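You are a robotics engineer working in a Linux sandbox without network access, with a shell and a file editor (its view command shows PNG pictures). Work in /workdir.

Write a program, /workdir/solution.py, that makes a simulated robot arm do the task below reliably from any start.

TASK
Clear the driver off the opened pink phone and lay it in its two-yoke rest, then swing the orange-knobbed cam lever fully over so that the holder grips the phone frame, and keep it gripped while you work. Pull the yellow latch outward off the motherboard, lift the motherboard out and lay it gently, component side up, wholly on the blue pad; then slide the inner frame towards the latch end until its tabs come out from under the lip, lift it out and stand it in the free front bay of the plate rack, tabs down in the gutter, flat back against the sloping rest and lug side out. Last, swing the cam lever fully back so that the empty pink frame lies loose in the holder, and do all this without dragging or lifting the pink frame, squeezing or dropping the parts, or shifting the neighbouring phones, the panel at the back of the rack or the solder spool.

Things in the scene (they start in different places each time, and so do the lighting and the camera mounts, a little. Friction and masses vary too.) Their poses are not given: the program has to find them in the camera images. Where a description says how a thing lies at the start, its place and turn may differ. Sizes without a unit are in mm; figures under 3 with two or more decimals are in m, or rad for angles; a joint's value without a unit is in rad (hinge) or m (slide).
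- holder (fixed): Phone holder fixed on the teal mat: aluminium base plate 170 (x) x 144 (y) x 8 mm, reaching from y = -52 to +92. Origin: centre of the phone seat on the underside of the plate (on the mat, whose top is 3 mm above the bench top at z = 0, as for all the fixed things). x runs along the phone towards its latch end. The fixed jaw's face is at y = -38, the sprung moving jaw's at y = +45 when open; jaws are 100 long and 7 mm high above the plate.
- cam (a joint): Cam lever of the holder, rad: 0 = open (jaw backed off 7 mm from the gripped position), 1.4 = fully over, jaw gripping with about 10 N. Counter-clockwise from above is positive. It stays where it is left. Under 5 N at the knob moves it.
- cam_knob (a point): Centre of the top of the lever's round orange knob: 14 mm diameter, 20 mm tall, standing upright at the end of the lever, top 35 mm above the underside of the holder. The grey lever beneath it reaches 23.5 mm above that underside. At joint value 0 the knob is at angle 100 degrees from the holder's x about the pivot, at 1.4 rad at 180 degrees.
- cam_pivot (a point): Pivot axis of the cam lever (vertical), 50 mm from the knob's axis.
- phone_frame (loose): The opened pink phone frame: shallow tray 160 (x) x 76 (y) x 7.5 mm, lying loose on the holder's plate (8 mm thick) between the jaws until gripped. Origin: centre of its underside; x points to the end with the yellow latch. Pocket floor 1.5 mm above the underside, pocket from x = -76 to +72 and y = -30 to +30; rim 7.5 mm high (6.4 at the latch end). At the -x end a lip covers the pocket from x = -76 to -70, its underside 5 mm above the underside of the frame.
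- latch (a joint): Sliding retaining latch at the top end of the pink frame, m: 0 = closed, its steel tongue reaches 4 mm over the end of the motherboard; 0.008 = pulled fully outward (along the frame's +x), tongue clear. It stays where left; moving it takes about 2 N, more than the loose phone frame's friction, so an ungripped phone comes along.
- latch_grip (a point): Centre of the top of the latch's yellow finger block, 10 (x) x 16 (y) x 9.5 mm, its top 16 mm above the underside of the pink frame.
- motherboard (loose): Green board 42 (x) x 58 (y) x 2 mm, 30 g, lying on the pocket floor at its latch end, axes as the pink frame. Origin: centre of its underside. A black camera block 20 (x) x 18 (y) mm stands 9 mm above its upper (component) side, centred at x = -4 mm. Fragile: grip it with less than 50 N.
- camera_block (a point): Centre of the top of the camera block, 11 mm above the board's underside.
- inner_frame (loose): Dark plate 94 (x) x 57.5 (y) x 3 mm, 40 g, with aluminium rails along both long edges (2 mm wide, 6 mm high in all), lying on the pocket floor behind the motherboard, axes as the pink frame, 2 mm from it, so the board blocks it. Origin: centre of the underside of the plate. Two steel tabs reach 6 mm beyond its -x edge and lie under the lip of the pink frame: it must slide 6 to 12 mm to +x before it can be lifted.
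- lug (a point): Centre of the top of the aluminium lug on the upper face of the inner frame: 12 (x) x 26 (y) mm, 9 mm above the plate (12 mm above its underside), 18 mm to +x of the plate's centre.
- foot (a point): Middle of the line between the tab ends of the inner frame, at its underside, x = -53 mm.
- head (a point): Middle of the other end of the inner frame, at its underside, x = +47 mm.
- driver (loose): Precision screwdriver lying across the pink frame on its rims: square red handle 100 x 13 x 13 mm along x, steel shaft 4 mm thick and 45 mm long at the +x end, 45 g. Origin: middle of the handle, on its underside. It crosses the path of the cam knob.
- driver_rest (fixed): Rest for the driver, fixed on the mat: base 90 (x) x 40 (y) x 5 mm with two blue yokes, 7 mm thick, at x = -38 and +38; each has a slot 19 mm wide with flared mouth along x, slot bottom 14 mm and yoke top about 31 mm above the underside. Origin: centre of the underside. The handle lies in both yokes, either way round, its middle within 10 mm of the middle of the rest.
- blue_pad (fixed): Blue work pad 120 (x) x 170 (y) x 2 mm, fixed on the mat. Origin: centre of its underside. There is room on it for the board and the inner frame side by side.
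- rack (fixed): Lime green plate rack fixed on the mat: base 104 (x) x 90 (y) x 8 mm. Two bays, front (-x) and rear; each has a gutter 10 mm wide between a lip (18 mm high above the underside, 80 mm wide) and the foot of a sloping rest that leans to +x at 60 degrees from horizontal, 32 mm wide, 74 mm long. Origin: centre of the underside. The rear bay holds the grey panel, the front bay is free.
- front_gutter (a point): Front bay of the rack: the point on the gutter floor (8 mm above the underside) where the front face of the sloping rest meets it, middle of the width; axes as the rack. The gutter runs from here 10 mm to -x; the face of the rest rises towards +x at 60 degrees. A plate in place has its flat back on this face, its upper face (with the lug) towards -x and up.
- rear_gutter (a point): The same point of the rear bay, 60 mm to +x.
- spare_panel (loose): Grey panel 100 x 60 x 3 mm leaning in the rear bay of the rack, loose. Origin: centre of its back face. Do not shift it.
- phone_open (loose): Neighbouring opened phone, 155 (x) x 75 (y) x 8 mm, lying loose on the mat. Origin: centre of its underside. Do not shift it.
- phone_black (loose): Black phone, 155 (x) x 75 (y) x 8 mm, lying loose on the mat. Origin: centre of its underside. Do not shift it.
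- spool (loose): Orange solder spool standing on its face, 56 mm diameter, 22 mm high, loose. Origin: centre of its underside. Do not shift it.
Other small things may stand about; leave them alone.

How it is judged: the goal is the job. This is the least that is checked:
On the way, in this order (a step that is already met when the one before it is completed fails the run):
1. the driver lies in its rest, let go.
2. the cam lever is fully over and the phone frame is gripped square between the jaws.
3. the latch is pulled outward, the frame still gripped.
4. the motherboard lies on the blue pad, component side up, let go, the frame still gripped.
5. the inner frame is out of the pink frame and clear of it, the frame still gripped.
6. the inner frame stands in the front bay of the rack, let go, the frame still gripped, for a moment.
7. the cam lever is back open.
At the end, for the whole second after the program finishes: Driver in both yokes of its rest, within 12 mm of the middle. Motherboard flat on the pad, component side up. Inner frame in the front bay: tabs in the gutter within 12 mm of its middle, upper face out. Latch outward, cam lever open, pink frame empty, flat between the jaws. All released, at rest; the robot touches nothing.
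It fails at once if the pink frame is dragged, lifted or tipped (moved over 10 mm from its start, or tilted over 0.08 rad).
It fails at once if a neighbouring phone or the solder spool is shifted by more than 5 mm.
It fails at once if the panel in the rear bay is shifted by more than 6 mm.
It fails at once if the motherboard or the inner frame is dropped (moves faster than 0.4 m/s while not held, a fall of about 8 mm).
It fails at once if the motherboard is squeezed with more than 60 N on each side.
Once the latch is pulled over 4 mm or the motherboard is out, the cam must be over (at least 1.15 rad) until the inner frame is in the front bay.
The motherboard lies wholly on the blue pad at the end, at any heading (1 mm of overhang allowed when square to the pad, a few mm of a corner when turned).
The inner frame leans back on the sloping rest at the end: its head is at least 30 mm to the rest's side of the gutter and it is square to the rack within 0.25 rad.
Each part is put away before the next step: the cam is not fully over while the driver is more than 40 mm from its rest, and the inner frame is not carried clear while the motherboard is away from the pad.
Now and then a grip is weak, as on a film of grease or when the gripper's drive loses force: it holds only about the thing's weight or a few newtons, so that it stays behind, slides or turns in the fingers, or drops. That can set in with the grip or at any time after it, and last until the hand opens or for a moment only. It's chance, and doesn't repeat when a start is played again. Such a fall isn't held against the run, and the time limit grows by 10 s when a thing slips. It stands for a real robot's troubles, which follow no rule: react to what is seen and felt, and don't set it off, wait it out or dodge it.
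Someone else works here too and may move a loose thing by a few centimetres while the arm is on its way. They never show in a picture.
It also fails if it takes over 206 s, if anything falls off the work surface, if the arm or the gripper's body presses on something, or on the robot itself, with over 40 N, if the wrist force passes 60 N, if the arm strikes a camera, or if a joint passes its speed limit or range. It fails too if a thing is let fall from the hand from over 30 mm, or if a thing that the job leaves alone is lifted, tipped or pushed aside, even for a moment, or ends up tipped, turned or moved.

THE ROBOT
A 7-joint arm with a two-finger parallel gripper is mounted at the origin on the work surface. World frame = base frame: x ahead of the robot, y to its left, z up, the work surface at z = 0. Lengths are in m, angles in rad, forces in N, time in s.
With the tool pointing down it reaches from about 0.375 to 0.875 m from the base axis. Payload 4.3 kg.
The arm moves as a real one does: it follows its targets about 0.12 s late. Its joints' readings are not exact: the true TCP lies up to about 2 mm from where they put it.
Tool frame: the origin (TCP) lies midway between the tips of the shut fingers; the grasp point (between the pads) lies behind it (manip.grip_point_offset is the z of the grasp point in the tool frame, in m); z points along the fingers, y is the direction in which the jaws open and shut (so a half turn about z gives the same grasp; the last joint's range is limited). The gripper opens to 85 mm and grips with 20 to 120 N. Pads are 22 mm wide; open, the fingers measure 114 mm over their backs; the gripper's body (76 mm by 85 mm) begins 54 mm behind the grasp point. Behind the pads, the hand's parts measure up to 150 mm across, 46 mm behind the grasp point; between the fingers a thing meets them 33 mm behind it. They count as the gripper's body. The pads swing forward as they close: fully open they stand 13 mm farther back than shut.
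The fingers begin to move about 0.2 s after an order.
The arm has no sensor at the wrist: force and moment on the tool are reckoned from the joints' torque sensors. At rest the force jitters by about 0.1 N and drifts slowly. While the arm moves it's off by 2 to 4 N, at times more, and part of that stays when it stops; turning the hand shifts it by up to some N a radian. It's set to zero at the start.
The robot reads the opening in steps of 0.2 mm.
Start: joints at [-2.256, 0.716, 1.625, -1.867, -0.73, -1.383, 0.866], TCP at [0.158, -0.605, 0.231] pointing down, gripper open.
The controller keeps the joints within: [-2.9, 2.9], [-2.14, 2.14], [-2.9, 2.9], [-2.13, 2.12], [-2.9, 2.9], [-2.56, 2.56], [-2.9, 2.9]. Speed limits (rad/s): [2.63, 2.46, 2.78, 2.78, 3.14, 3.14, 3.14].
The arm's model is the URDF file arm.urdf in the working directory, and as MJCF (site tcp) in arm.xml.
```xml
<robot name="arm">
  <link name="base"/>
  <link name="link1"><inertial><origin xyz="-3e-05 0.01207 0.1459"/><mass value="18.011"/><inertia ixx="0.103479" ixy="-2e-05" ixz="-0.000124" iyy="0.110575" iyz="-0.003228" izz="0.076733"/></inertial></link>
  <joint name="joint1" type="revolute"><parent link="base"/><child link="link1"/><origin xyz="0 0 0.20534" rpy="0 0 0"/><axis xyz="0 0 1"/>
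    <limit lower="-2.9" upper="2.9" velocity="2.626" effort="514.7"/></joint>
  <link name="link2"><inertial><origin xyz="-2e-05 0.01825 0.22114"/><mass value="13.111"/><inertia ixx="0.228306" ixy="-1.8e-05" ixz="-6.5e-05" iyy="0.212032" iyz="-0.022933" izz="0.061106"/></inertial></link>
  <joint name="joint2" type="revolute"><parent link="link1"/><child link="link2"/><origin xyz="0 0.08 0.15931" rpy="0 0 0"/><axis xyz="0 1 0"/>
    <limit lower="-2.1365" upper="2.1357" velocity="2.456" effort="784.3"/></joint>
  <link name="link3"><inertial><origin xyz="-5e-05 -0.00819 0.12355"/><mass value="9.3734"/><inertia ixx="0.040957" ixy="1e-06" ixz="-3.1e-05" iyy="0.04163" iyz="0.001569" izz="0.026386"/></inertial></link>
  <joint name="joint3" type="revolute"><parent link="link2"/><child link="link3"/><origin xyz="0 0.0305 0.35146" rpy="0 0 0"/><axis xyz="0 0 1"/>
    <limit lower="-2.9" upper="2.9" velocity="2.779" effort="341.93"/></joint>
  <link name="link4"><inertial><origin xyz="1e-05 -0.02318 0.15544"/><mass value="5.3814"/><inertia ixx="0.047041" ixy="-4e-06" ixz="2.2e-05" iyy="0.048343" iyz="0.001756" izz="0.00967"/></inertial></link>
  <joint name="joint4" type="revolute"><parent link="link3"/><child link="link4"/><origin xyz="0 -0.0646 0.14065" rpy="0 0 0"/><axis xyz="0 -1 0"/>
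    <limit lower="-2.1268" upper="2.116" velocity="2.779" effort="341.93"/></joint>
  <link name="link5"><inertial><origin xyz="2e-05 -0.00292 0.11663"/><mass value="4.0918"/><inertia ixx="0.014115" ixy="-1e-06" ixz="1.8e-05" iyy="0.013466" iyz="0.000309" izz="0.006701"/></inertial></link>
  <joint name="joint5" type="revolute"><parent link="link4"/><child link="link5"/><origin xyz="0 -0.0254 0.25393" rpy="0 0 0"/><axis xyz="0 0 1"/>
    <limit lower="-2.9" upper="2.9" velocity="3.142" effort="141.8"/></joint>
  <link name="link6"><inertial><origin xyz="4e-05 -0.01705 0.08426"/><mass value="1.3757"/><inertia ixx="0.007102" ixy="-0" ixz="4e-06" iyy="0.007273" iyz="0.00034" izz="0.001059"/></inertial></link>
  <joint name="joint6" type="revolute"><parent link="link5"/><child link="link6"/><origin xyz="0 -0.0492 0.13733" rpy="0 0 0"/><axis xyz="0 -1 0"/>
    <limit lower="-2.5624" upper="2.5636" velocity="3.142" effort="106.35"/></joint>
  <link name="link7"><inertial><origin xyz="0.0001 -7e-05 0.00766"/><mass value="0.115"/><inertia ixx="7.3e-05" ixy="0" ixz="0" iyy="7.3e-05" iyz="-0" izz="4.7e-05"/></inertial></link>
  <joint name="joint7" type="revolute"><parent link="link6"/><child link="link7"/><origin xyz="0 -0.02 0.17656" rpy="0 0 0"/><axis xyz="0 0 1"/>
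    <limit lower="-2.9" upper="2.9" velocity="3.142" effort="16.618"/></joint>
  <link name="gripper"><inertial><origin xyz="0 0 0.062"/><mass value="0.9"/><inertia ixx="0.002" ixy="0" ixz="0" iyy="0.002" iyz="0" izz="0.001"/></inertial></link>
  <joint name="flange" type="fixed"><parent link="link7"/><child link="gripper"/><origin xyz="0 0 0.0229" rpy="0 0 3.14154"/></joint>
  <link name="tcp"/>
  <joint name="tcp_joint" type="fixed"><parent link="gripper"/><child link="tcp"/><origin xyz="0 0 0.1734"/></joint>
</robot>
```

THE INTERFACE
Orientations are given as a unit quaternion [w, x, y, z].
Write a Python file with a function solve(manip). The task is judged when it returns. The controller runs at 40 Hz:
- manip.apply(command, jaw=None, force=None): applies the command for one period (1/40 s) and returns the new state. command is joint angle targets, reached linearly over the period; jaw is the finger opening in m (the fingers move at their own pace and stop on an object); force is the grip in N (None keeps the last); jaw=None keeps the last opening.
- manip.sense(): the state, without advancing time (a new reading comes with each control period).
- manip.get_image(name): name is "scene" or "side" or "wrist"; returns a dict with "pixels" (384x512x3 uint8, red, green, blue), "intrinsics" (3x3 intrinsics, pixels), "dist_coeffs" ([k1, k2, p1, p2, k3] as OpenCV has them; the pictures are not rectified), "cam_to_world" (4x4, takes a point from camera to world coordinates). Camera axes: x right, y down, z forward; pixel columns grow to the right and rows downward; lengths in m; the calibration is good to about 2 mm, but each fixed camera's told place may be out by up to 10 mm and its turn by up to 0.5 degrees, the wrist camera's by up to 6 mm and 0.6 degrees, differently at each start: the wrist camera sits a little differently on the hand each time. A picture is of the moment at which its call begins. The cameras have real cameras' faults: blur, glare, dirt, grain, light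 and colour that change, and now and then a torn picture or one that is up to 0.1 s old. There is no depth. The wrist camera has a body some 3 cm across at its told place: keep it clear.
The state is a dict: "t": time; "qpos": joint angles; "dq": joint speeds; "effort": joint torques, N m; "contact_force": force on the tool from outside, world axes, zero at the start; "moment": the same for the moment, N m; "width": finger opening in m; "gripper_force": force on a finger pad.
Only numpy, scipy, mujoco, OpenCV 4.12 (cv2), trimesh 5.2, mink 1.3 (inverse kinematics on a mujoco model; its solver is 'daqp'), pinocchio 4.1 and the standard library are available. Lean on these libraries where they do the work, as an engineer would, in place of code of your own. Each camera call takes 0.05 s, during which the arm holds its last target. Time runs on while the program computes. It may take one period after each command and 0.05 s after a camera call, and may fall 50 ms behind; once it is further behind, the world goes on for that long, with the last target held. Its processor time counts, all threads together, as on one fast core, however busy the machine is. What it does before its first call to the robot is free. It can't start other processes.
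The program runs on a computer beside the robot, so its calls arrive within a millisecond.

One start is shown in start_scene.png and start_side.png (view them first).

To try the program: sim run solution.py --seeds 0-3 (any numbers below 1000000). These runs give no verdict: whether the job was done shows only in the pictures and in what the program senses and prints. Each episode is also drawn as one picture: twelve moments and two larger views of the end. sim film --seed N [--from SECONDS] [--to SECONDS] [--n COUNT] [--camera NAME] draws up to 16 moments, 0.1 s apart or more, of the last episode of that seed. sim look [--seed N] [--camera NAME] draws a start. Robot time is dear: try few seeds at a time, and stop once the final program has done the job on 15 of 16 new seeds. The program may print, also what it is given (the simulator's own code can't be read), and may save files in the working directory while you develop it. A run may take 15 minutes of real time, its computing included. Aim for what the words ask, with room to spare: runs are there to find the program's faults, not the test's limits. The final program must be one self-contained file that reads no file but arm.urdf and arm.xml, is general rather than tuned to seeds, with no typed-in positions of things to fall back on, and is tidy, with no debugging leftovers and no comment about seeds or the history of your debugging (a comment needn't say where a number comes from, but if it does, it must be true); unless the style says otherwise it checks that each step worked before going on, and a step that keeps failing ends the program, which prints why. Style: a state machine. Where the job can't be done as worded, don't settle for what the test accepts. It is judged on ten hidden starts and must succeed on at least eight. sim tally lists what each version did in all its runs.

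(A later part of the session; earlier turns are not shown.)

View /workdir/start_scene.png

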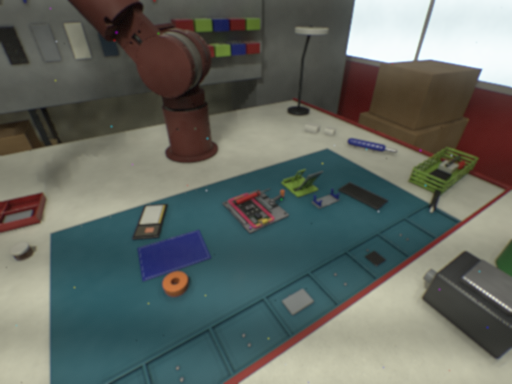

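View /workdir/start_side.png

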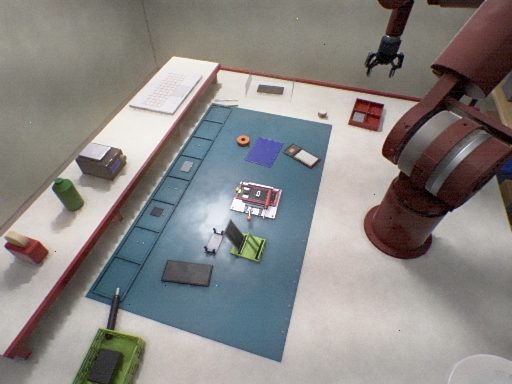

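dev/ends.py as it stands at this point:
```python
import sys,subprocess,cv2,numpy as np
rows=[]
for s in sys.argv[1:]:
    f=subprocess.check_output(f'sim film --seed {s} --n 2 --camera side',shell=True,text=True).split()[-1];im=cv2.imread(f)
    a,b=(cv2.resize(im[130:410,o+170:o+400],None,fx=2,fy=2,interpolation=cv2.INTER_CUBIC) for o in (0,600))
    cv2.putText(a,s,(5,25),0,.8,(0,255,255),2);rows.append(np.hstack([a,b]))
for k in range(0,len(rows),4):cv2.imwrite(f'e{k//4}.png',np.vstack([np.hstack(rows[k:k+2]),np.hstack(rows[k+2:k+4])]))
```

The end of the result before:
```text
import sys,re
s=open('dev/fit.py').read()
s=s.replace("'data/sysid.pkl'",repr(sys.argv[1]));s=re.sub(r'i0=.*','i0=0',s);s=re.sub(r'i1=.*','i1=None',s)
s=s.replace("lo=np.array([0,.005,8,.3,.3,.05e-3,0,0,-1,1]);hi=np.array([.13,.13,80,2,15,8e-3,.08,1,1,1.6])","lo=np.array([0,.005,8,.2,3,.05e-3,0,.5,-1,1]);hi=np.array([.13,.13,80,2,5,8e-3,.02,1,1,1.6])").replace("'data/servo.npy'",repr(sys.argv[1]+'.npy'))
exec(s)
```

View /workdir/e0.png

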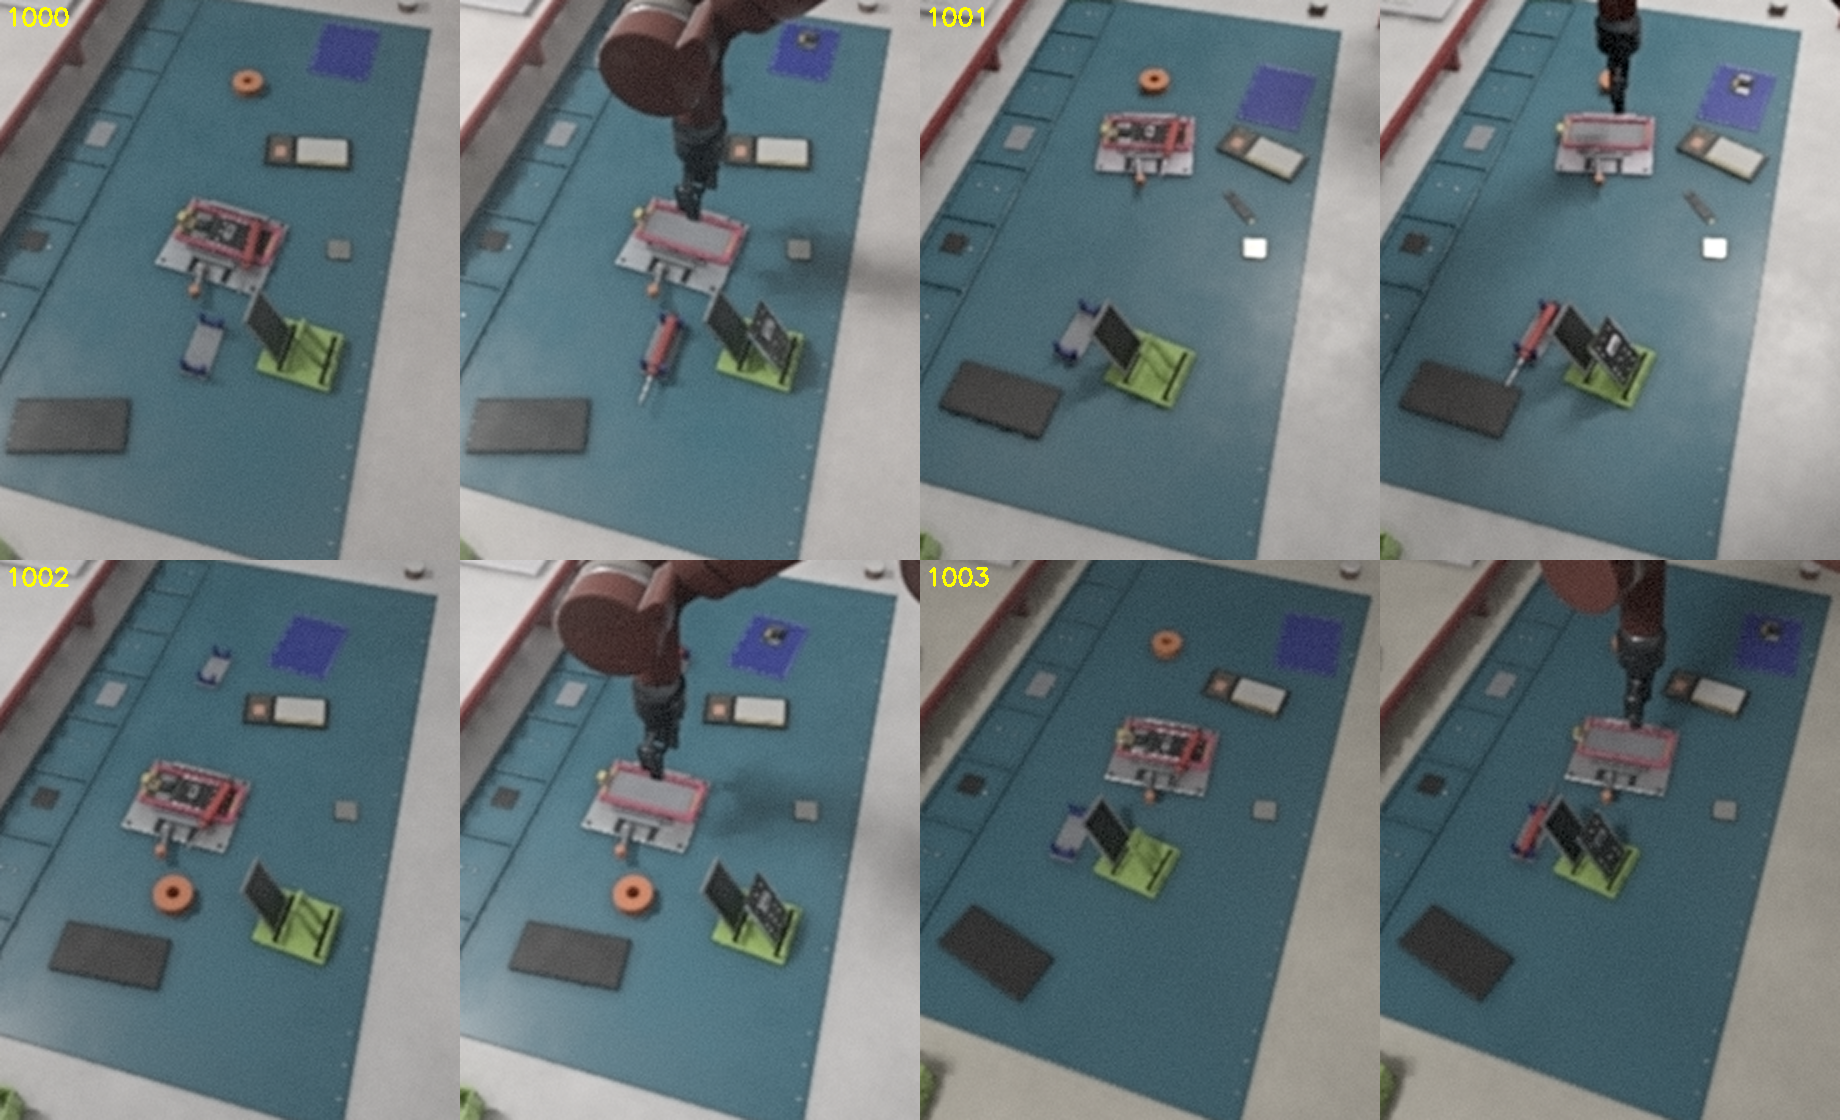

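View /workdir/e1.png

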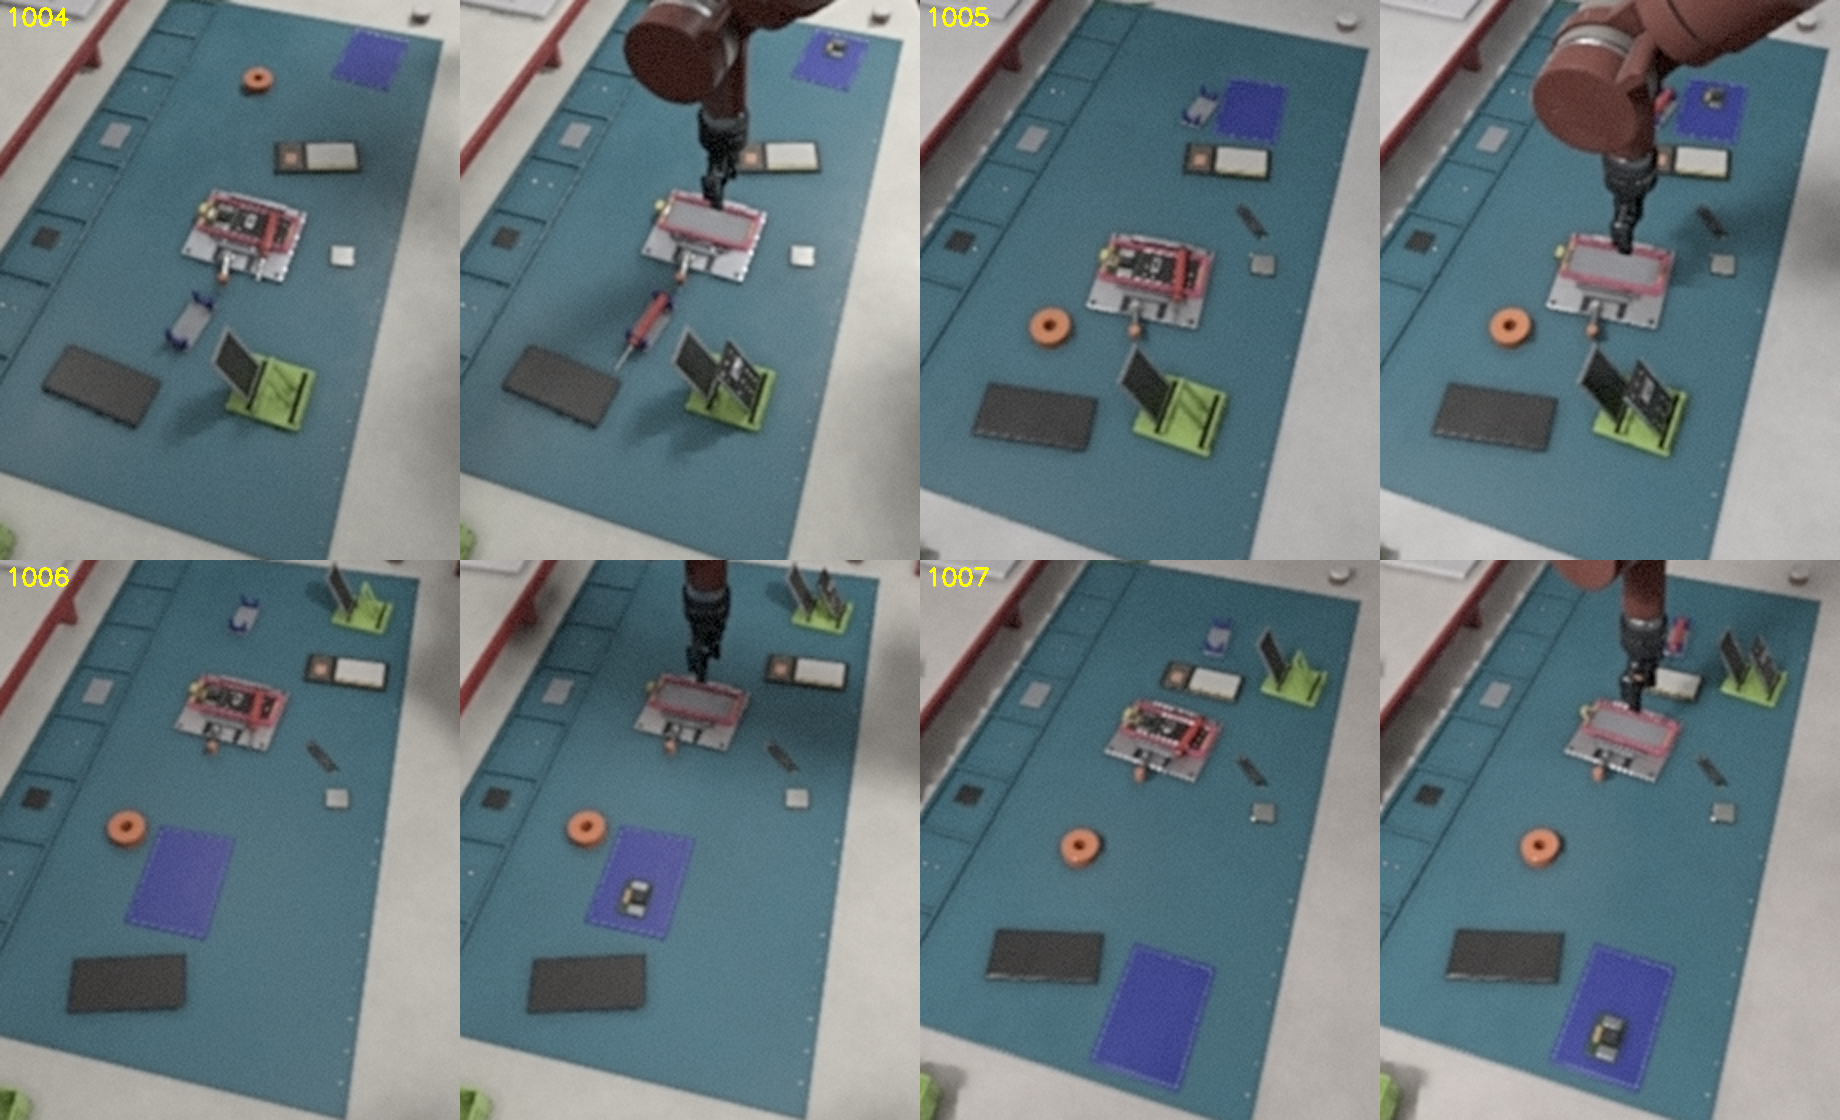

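```bash
cd /workdir; sim run solution.py --seeds 1008-1015 > final_b.txt; grep -vE " s  [a-z_]+$|printed:|drawn" final_b.txt | sed 's/(forces smoothed.*limit)//'; python dev/ends.py $(seq 1008 1015)
```

View /workdir/e0.png

View /workdir/e1.png

```text
seed 1008: ran (119.96 s, 2.33 s of it while the program computed)
  peaks : {'wrist_N': 13.02, 'joint_speed': 0.69}
    The job is done.
seed 1009: ran (128.29 s, 2.37 s of it while the program computed)
  peaks : {'wrist_N': 14.04, 'joint_speed': 0.69}
    The job is done.
seed 1010: ran (122.41 s, 1.88 s of it while the program computed)
  peaks : {'wrist_N': 15.66, 'joint_speed': 0.69}
    The job is done.
seed 1011: ran (123.93 s, 2.13 s of it while the program computed)
  peaks : {'wrist_N': 15.47, 'joint_speed': 0.69}
    The job is done.
seed 1012: ran (122.67 s, 2.3 s of it while the program computed)
  peaks : {'wrist_N': 15.66, 'joint_speed': 0.69}
    The job is done.
seed 1013: ran (124.42 s, 2.37 s of it while the program computed)
  peaks : {'wrist_N': 16.35, 'joint_speed': 0.69}
    The job is done.
seed 1014: ran (123.48 s, 2.28 s of it while the program computed)
  peaks : {'wrist_N': 16.47, 'joint_speed': 0.69}
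    The job is done.
seed 1015: ran (121.92 s, 2.45 s of it while the program computed)
  peaks : {'wrist_N': 15.8, 'joint_speed': 0.69}
    The job is done.
8 run
```

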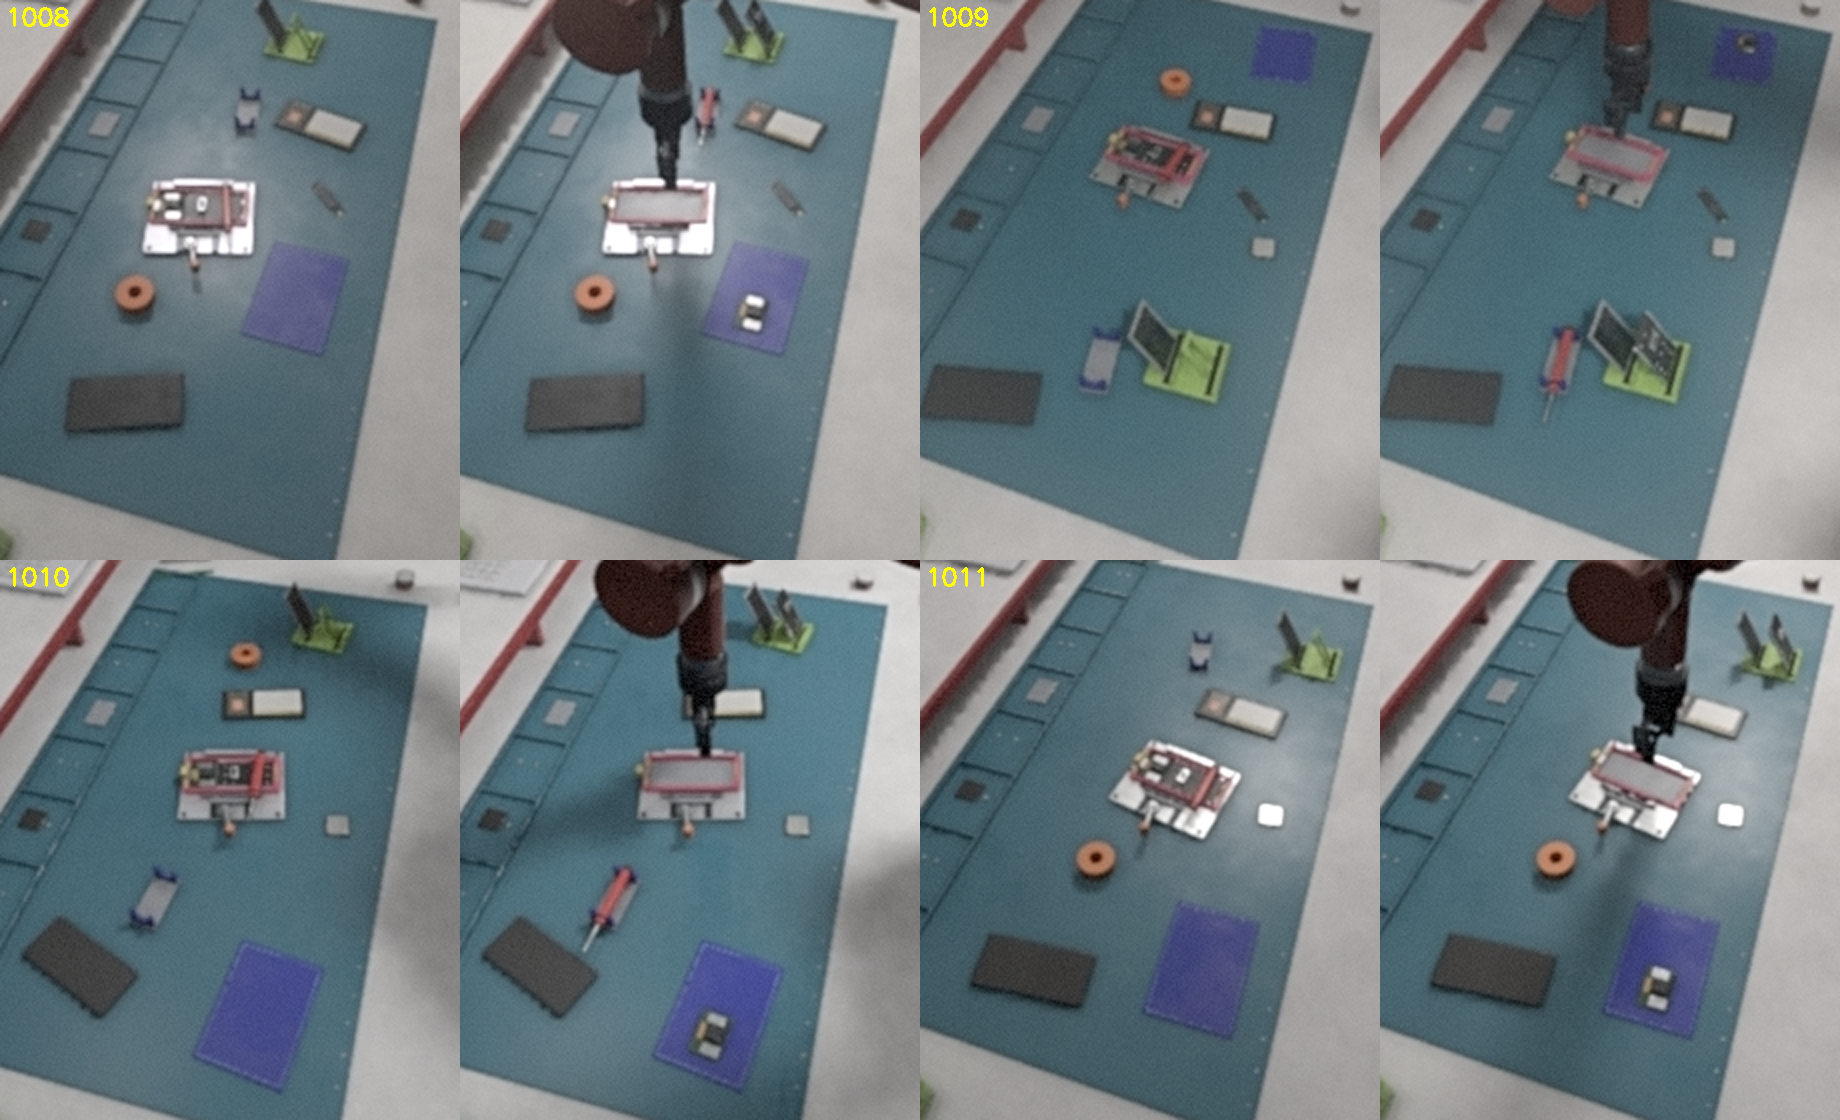

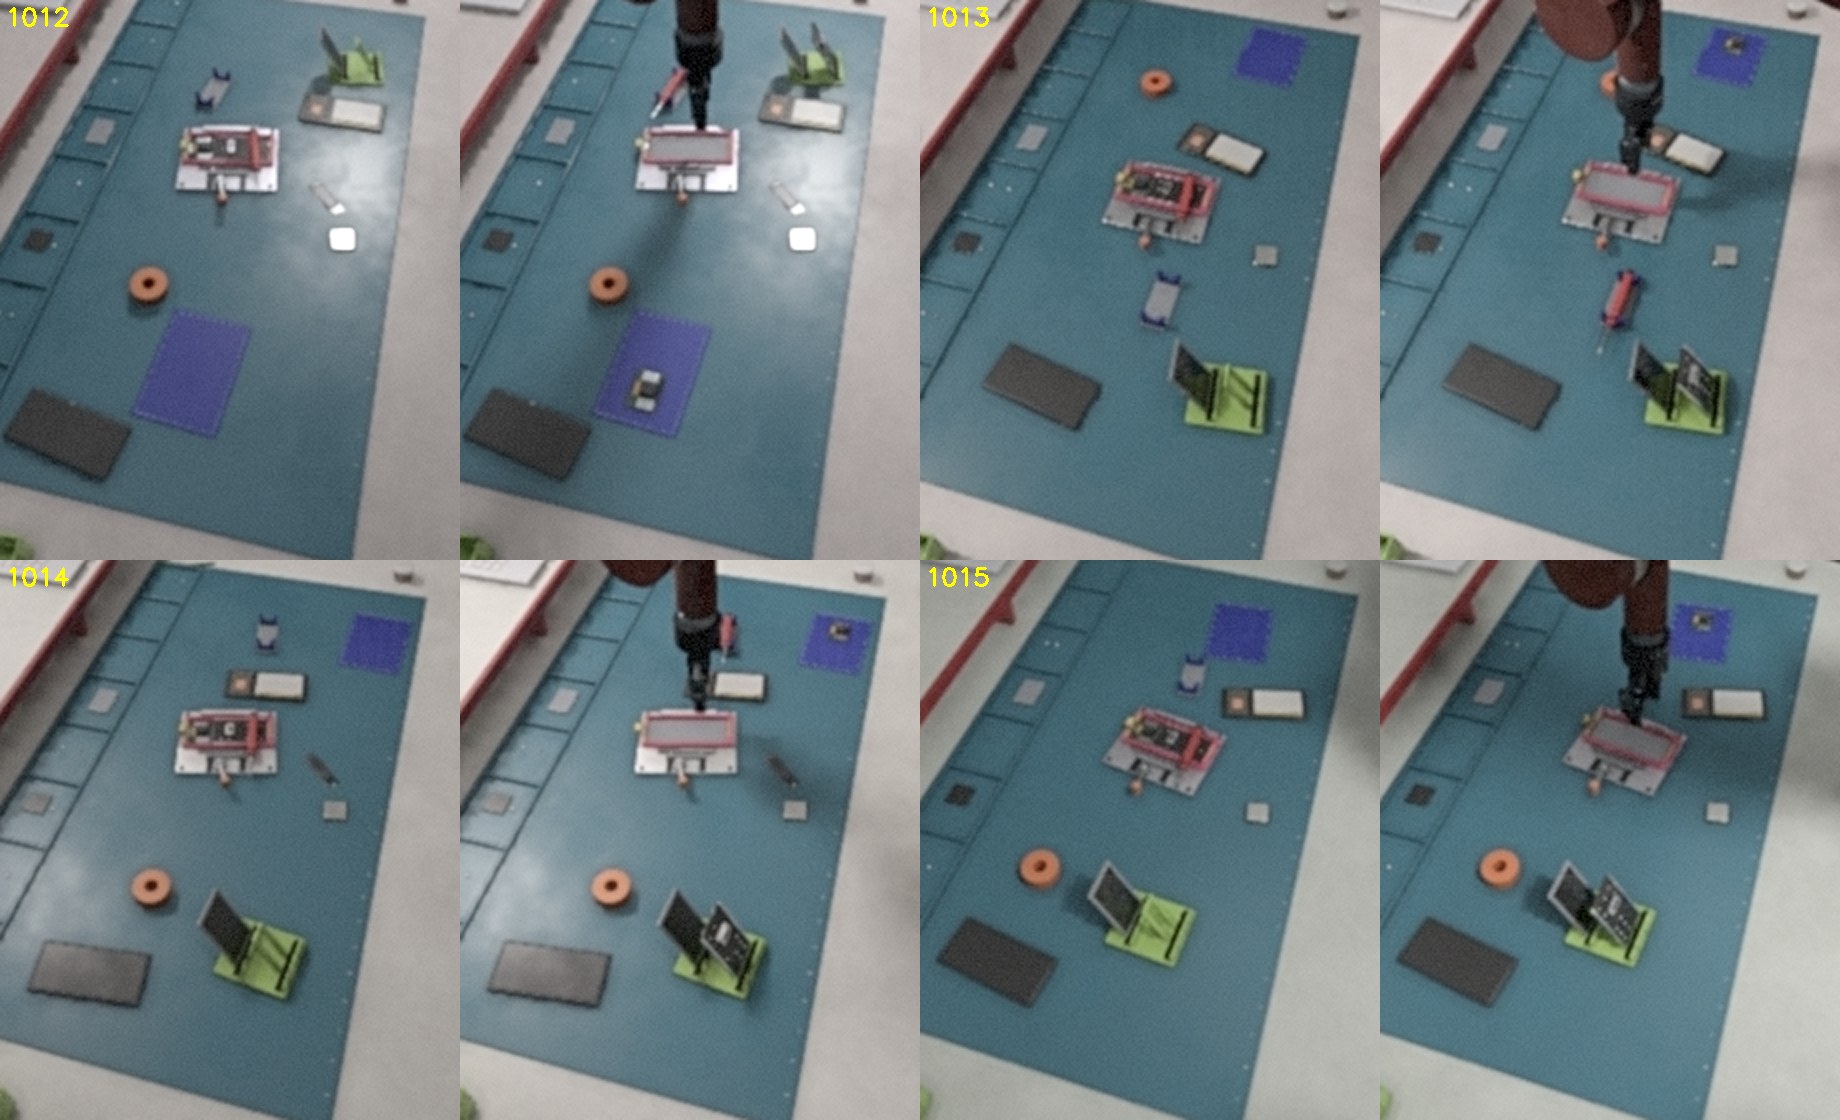

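```bash
cd /workdir; python - <<'P'
import subprocess,cv2,numpy as np
R=[]
for s in '1000 1002 1003 1004 1005 1006 1009 1010 1011 1015'.split():
    im=cv2.imread(subprocess.check_output(f'sim film --seed {s} --n 2 --camera scene',shell=True,text=True).split()[-1])
    a,b=(cv2.resize(im[180:360,o+110:o+410],None,fx=1.6,fy=1.6,interpolation=cv2.INTER_CUBIC) for o in (0,600));cv2.putText(a,s,(5,25),0,.8,(0,0,255),2);R.append(np.hstack([a,b]))
cv2.imwrite('m.png',np.vstack([np.hstack(R[i:i+2]) for i in range(0,10,2)]))
P
md5sum solution.py; grep -nEi "seed|debug|open\(|pickle" solution.py; sim tally | tail -40
```

View /workdir/m.png

```text
39d32bfc6b05647fdb6470fac5135d37  solution.py
160:    def inverse(self, pose, seed, keep_swivel=False):
161:        """Joint angles near the seed for a tool pose, or None if it is out of reach."""
162:        self.kinematics.update(seed)
164:        self.swivel_task.set_target(seed)
178:            seed = self.POSTURE.copy()
179:            seed[[0, 6]] = bearing, np.clip(bearing - self.angles(pose)[0], -2.5, 2.5)
180:            q = self.inverse(pose, seed)
versions 1-10: 20 runs
version 11, dev/traced.py: 1 runs, on seeds 0; peak wrist force 29 N, highest fall 0 mm, largest shift of a thing to be left alone 5 mm
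version 12, dev/traced.py: 4 runs, on seeds 1,4,12,30; peak wrist force 55 N, highest fall 0 mm, largest shift of a thing to be left alone 6 mm
version 13, dev/traced.py: 4 runs, on seeds 1,4,12,30; peak wrist force 43 N, highest fall 0 mm, largest shift of a thing to be left alone 5 mm
version 14, dev/traced.py: 4 runs, on seeds 6,12,24,30; peak wrist force 49 N, highest fall 0 mm, largest shift of a thing to be left alone 5 mm
version 15, dev/p3.py: 1 runs, on seeds 30; peak wrist force 1 N, highest fall 0 mm, largest shift of a thing to be left alone 0 mm
version 16, dev/traced.py: 4 runs, on seeds 6,12,24,30; peak wrist force 16 N, highest fall 0 mm, largest shift of a thing to be left alone 5 mm
version 17, dev/traced.py: 8 runs, on seeds 100-107; peak wrist force 35 N, highest fall 0 mm, largest shift of a thing to be left alone 5 mm
version 18, dev/traced.py: 4 runs, on seeds 45,105,258,276; peak wrist force 22 N, highest fall 0 mm, largest shift of a thing to be left alone 5 mm
version 19, dev/drops.py: 4 runs, on seeds 100-103; peak wrist force 22 N, highest fall 42 mm, largest shift of a thing to be left alone 4 mm
version 20, dev/drops.py: 4 runs, on seeds 100-101,104,107; peak wrist force 58 N, highest fall 73 mm, largest shift of a thing to be left alone 6 mm
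version 21, dev/drops.py: 2 runs, on seeds 104,107; peak wrist force 16 N, highest fall 31 mm, largest shift of a thing to be left alone 11 mm
version 22, solution.py as it stands: 16 runs, on seeds 1000-1015; peak wrist force 17 N, highest fall 0 mm, largest shift of a thing to be left alone 6 mm
```

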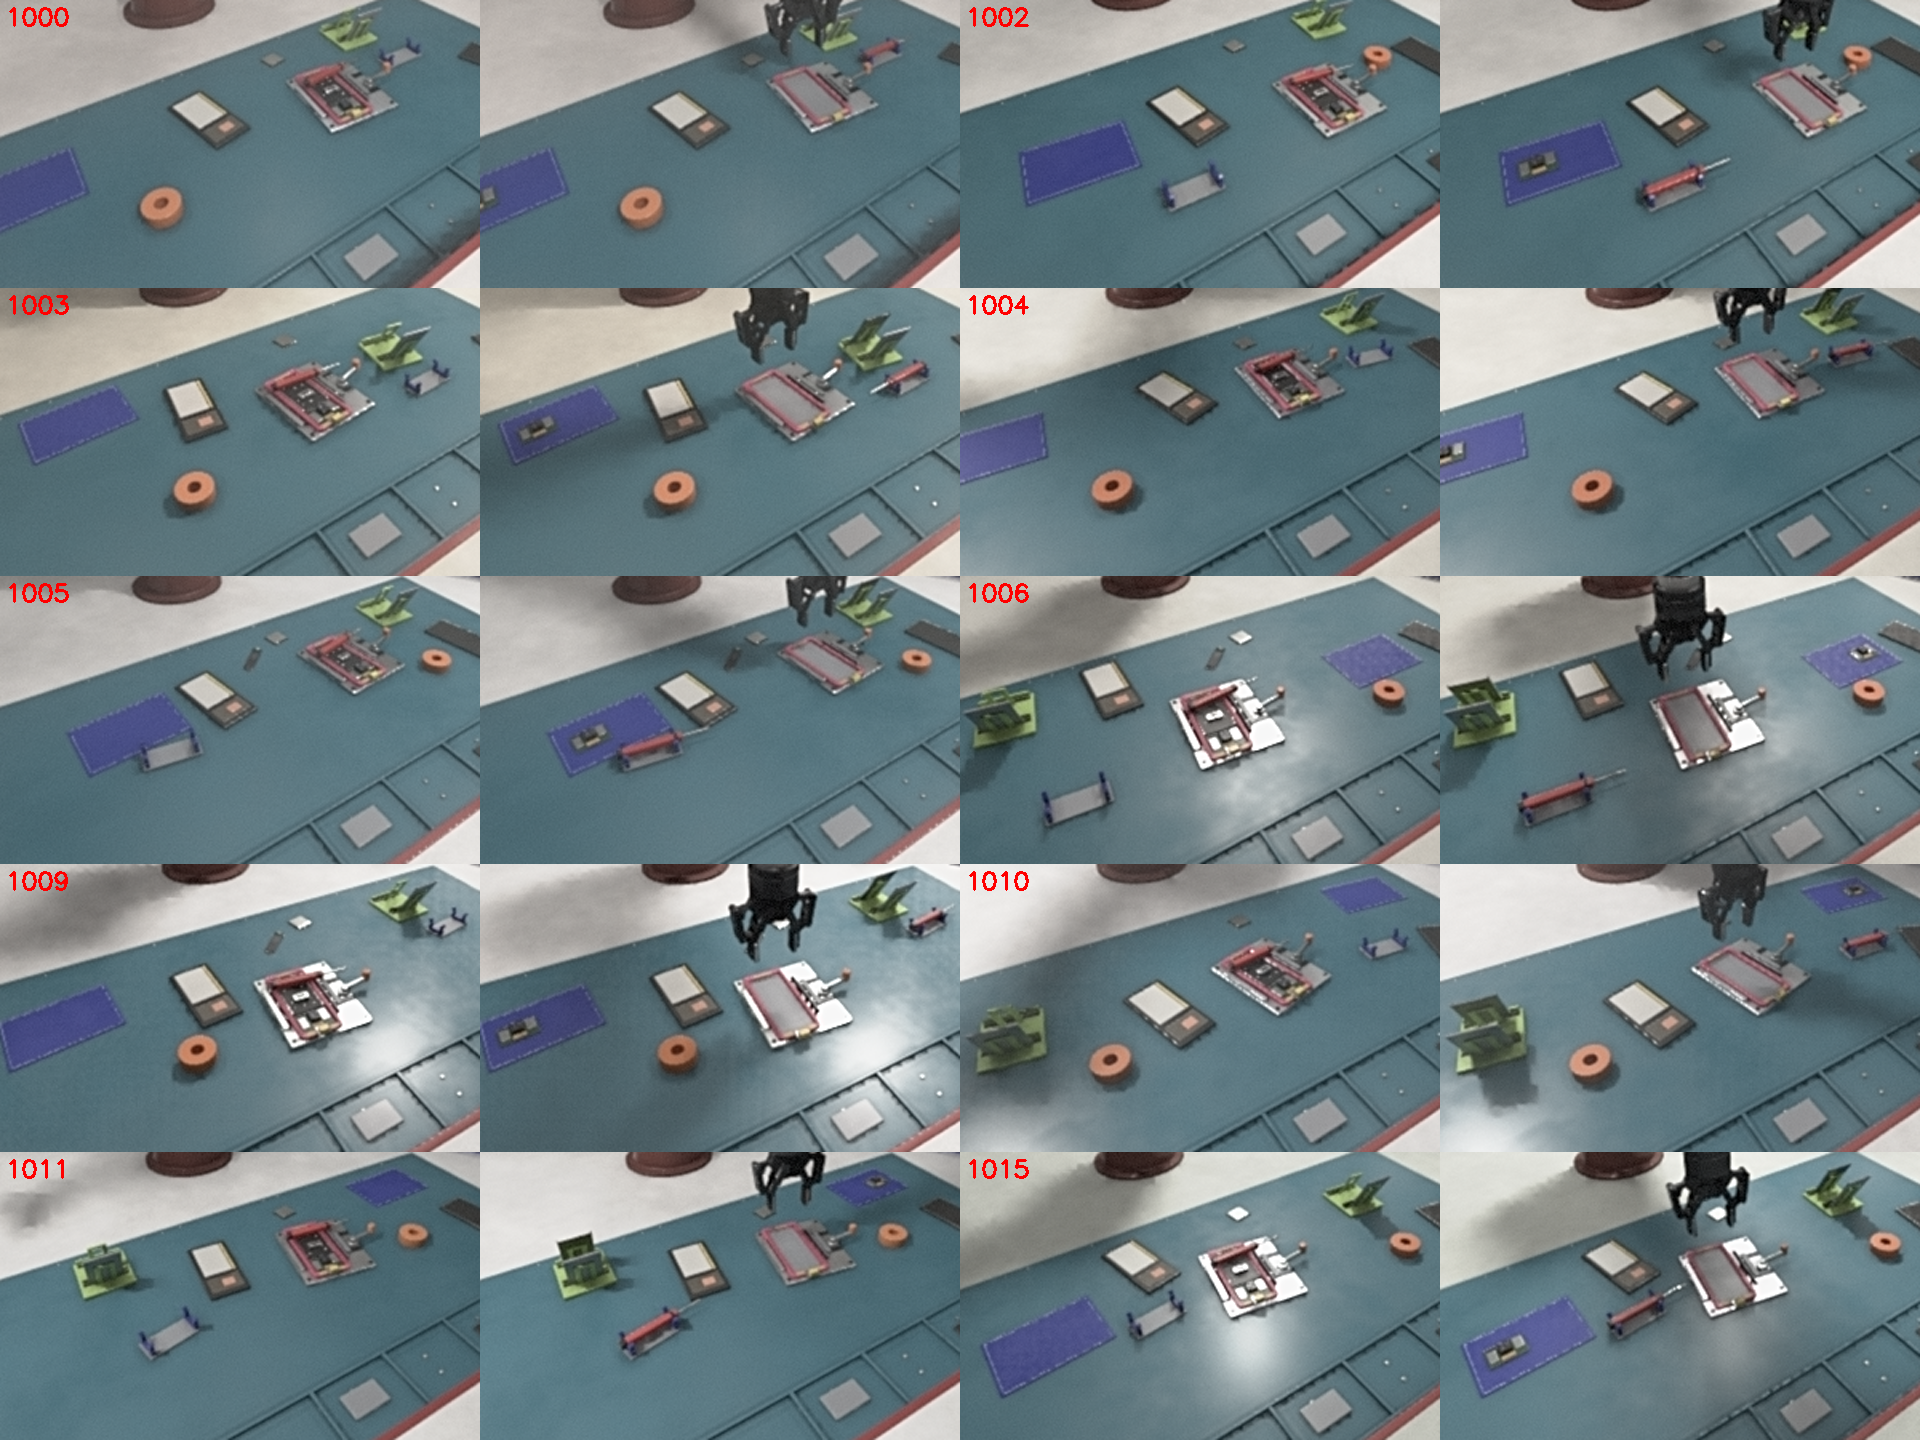

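```bash
cd /workdir; python - <<'P'
import re,numpy as np,subprocess,cv2
for s in (0,6,12,24,30,45,105,258,276,100,102,103,104,106,107):
    t=open(f'data/log_{s}.txt').read();g=lambda n:np.array(re.findall(rf'RES {n} \[(.*?)\]',t)[0].split(),float)
    try:print(s,'pink frame shift on clamping',np.linalg.norm((g('close_cam')-g('calibrate'))[:2]).round(1),'afterwards',np.linalg.norm((g('open_cam')-g('close_cam'))[:2]).round(1))
    except Exception as e:pass
R=[]
for s in [*range(1000,1016),104,107]:
    im=cv2.imread(subprocess.check_output(f'sim film --seed {s} --n 2 --camera side',shell=True,text=True).split()[-1]).astype(np.float32)
    a,b=(np.log(cv2.GaussianBlur(im[120:400,o+165:o+400],(0,0),.8)+25) for o in (0,600));d=b-a;d-=np.median(d,(0,1))
    d=cv2.resize(np.clip(128+d*400,0,255).astype(np.uint8),None,fx=1.4,fy=1.4);cv2.putText(d,str(s),(5,25),0,.8,(0,0,255),2);R.append(d)
cv2.imwrite('m.png',np.vstack([np.hstack(R[i:i+6]) for i in range(0,18,6)]))
P
sim tally --help | head
```

View /workdir/m.png

```text
0 pink frame shift on clamping 4.6 afterwards 0.2
6 pink frame shift on clamping 3.9 afterwards 0.1
12 pink frame shift on clamping 2.8 afterwards 0.0
24 pink frame shift on clamping 3.8 afterwards 0.1
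30 pink frame shift on clamping 4.4 afterwards 0.0
45 pink frame shift on clamping 4.3 afterwards 0.0
105 pink frame shift on clamping 2.7 afterwards 0.0
258 pink frame shift on clamping 4.3 afterwards 0.1
276 pink frame shift on clamping 3.0 afterwards 0.0
100 pink frame shift on clamping 3.8 afterwards 0.2
102 pink frame shift on clamping 3.6 afterwards 0.1
103 pink frame shift on clamping 2.5 afterwards 0.2
104 pink frame shift on clamping 4.1 afterwards 0.1
106 pink frame shift on clamping 2.5 afterwards 0.1
107 pink frame shift on clamping 2.4 afterwards 0.1
usage: sim tally [-h] [program]

positional arguments:
  program

options:
  -h, --help  show this help message and exit
```

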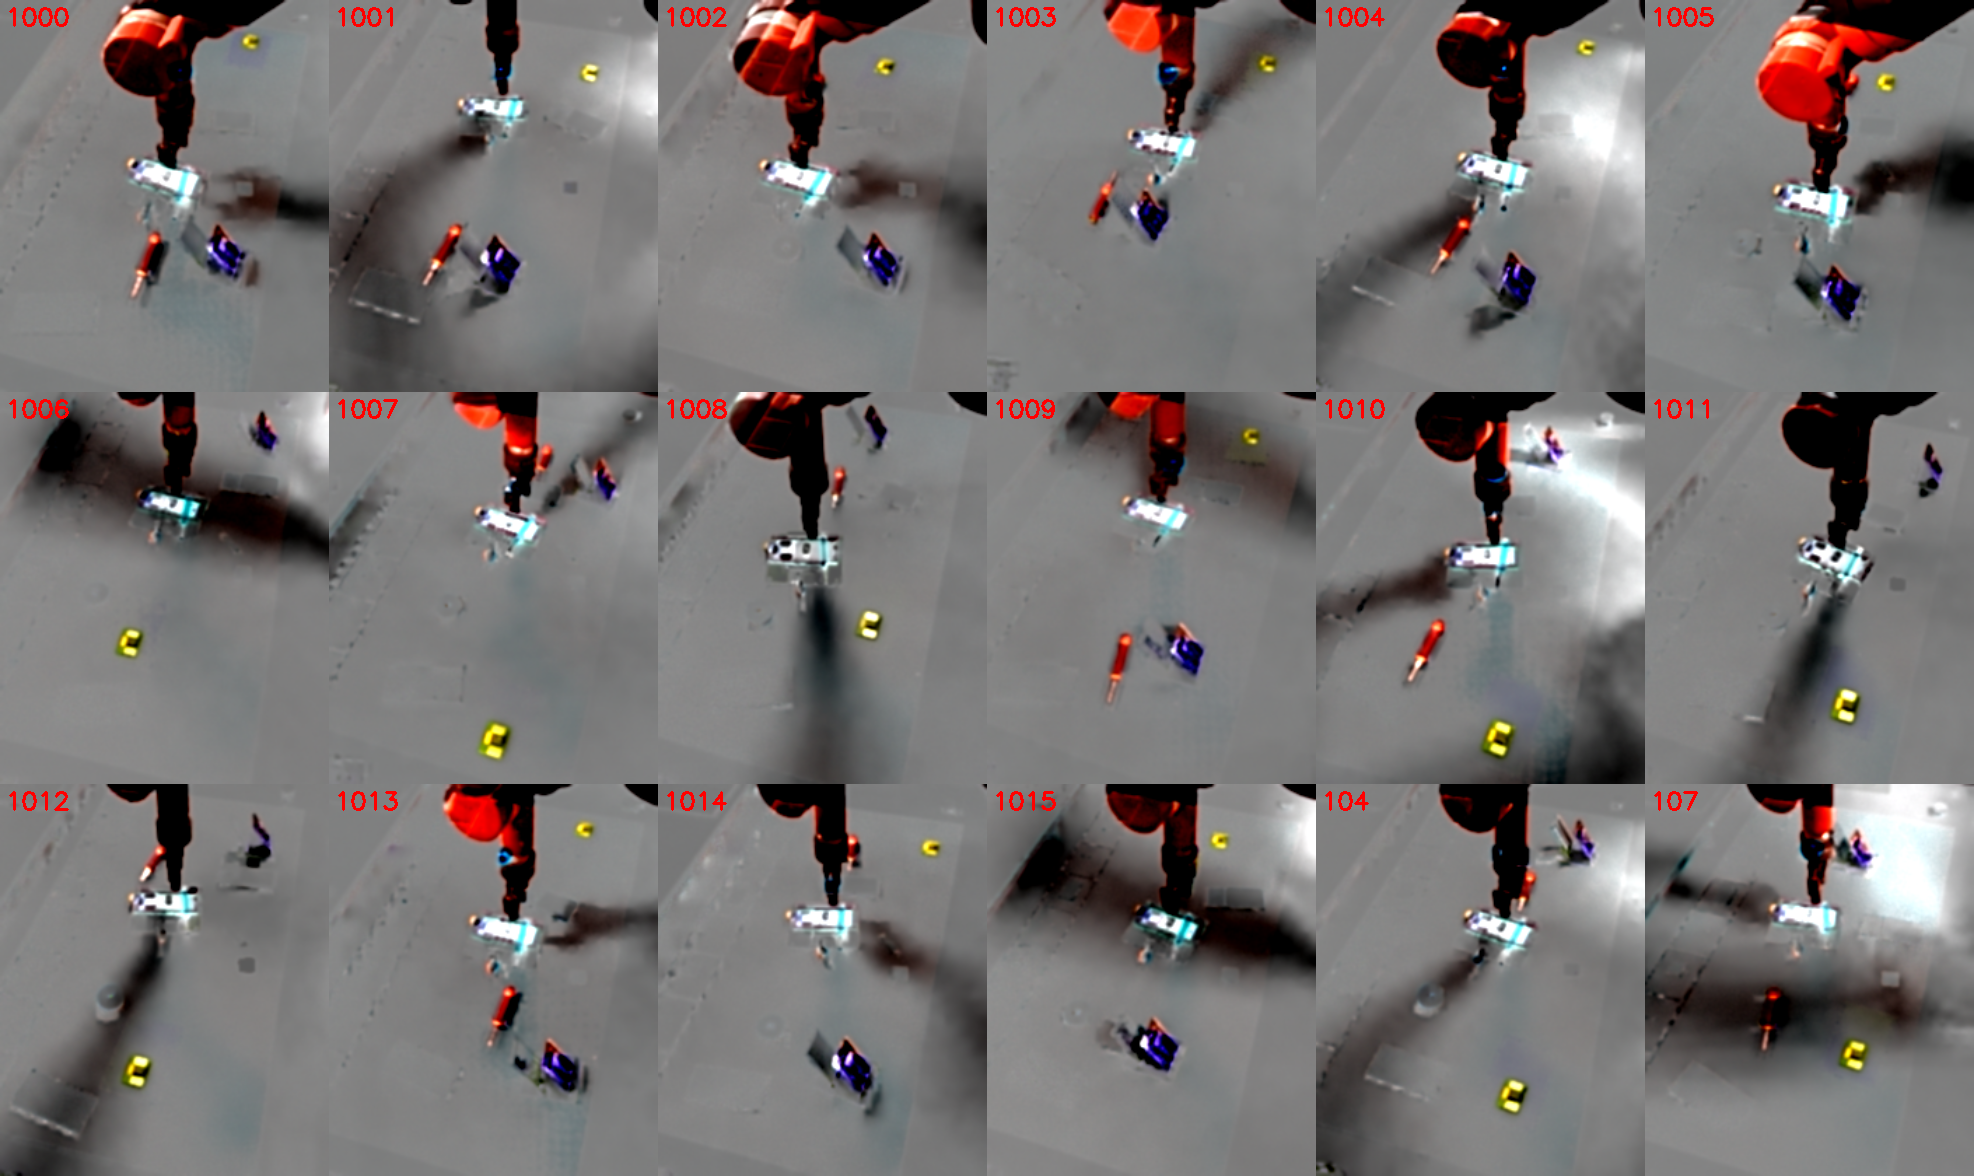

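```bash
cd /workdir; python - <<'P'
import subprocess,cv2,numpy as np
I=[]
for a,b in ((88,93.3),(102,113),(125,163)):
    im=cv2.imread(subprocess.check_output(f'sim film --seed 104 --from {a} --to {b} --n 2 --camera scene',shell=True,text=True).split()[-1])
    for o,t in ((0,a),(600,b)):
        c=cv2.resize(im[230:340,o+80:o+210],None,fx=4,fy=4,interpolation=cv2.INTER_CUBIC);c[::40,::3]=255;c[::3,::40]=255;cv2.putText(c,str(t),(5,25),0,.8,(0,0,255),2);I.append(c)
cv2.imwrite('m.png',np.vstack([np.hstack(I[:3]),np.hstack(I[3:])]))
P
```

View /workdir/m.png

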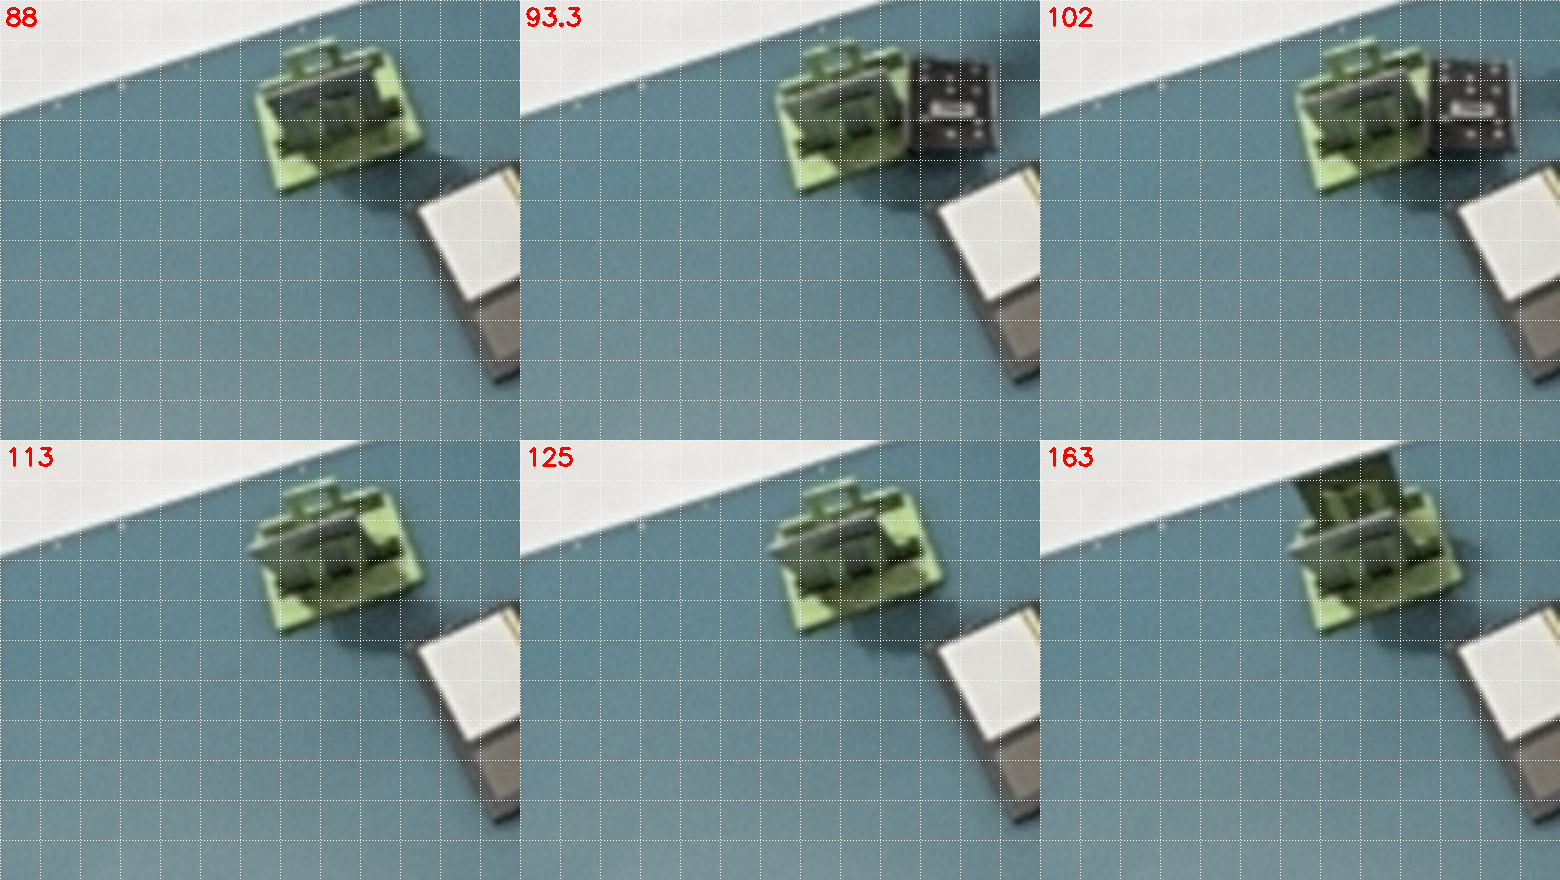

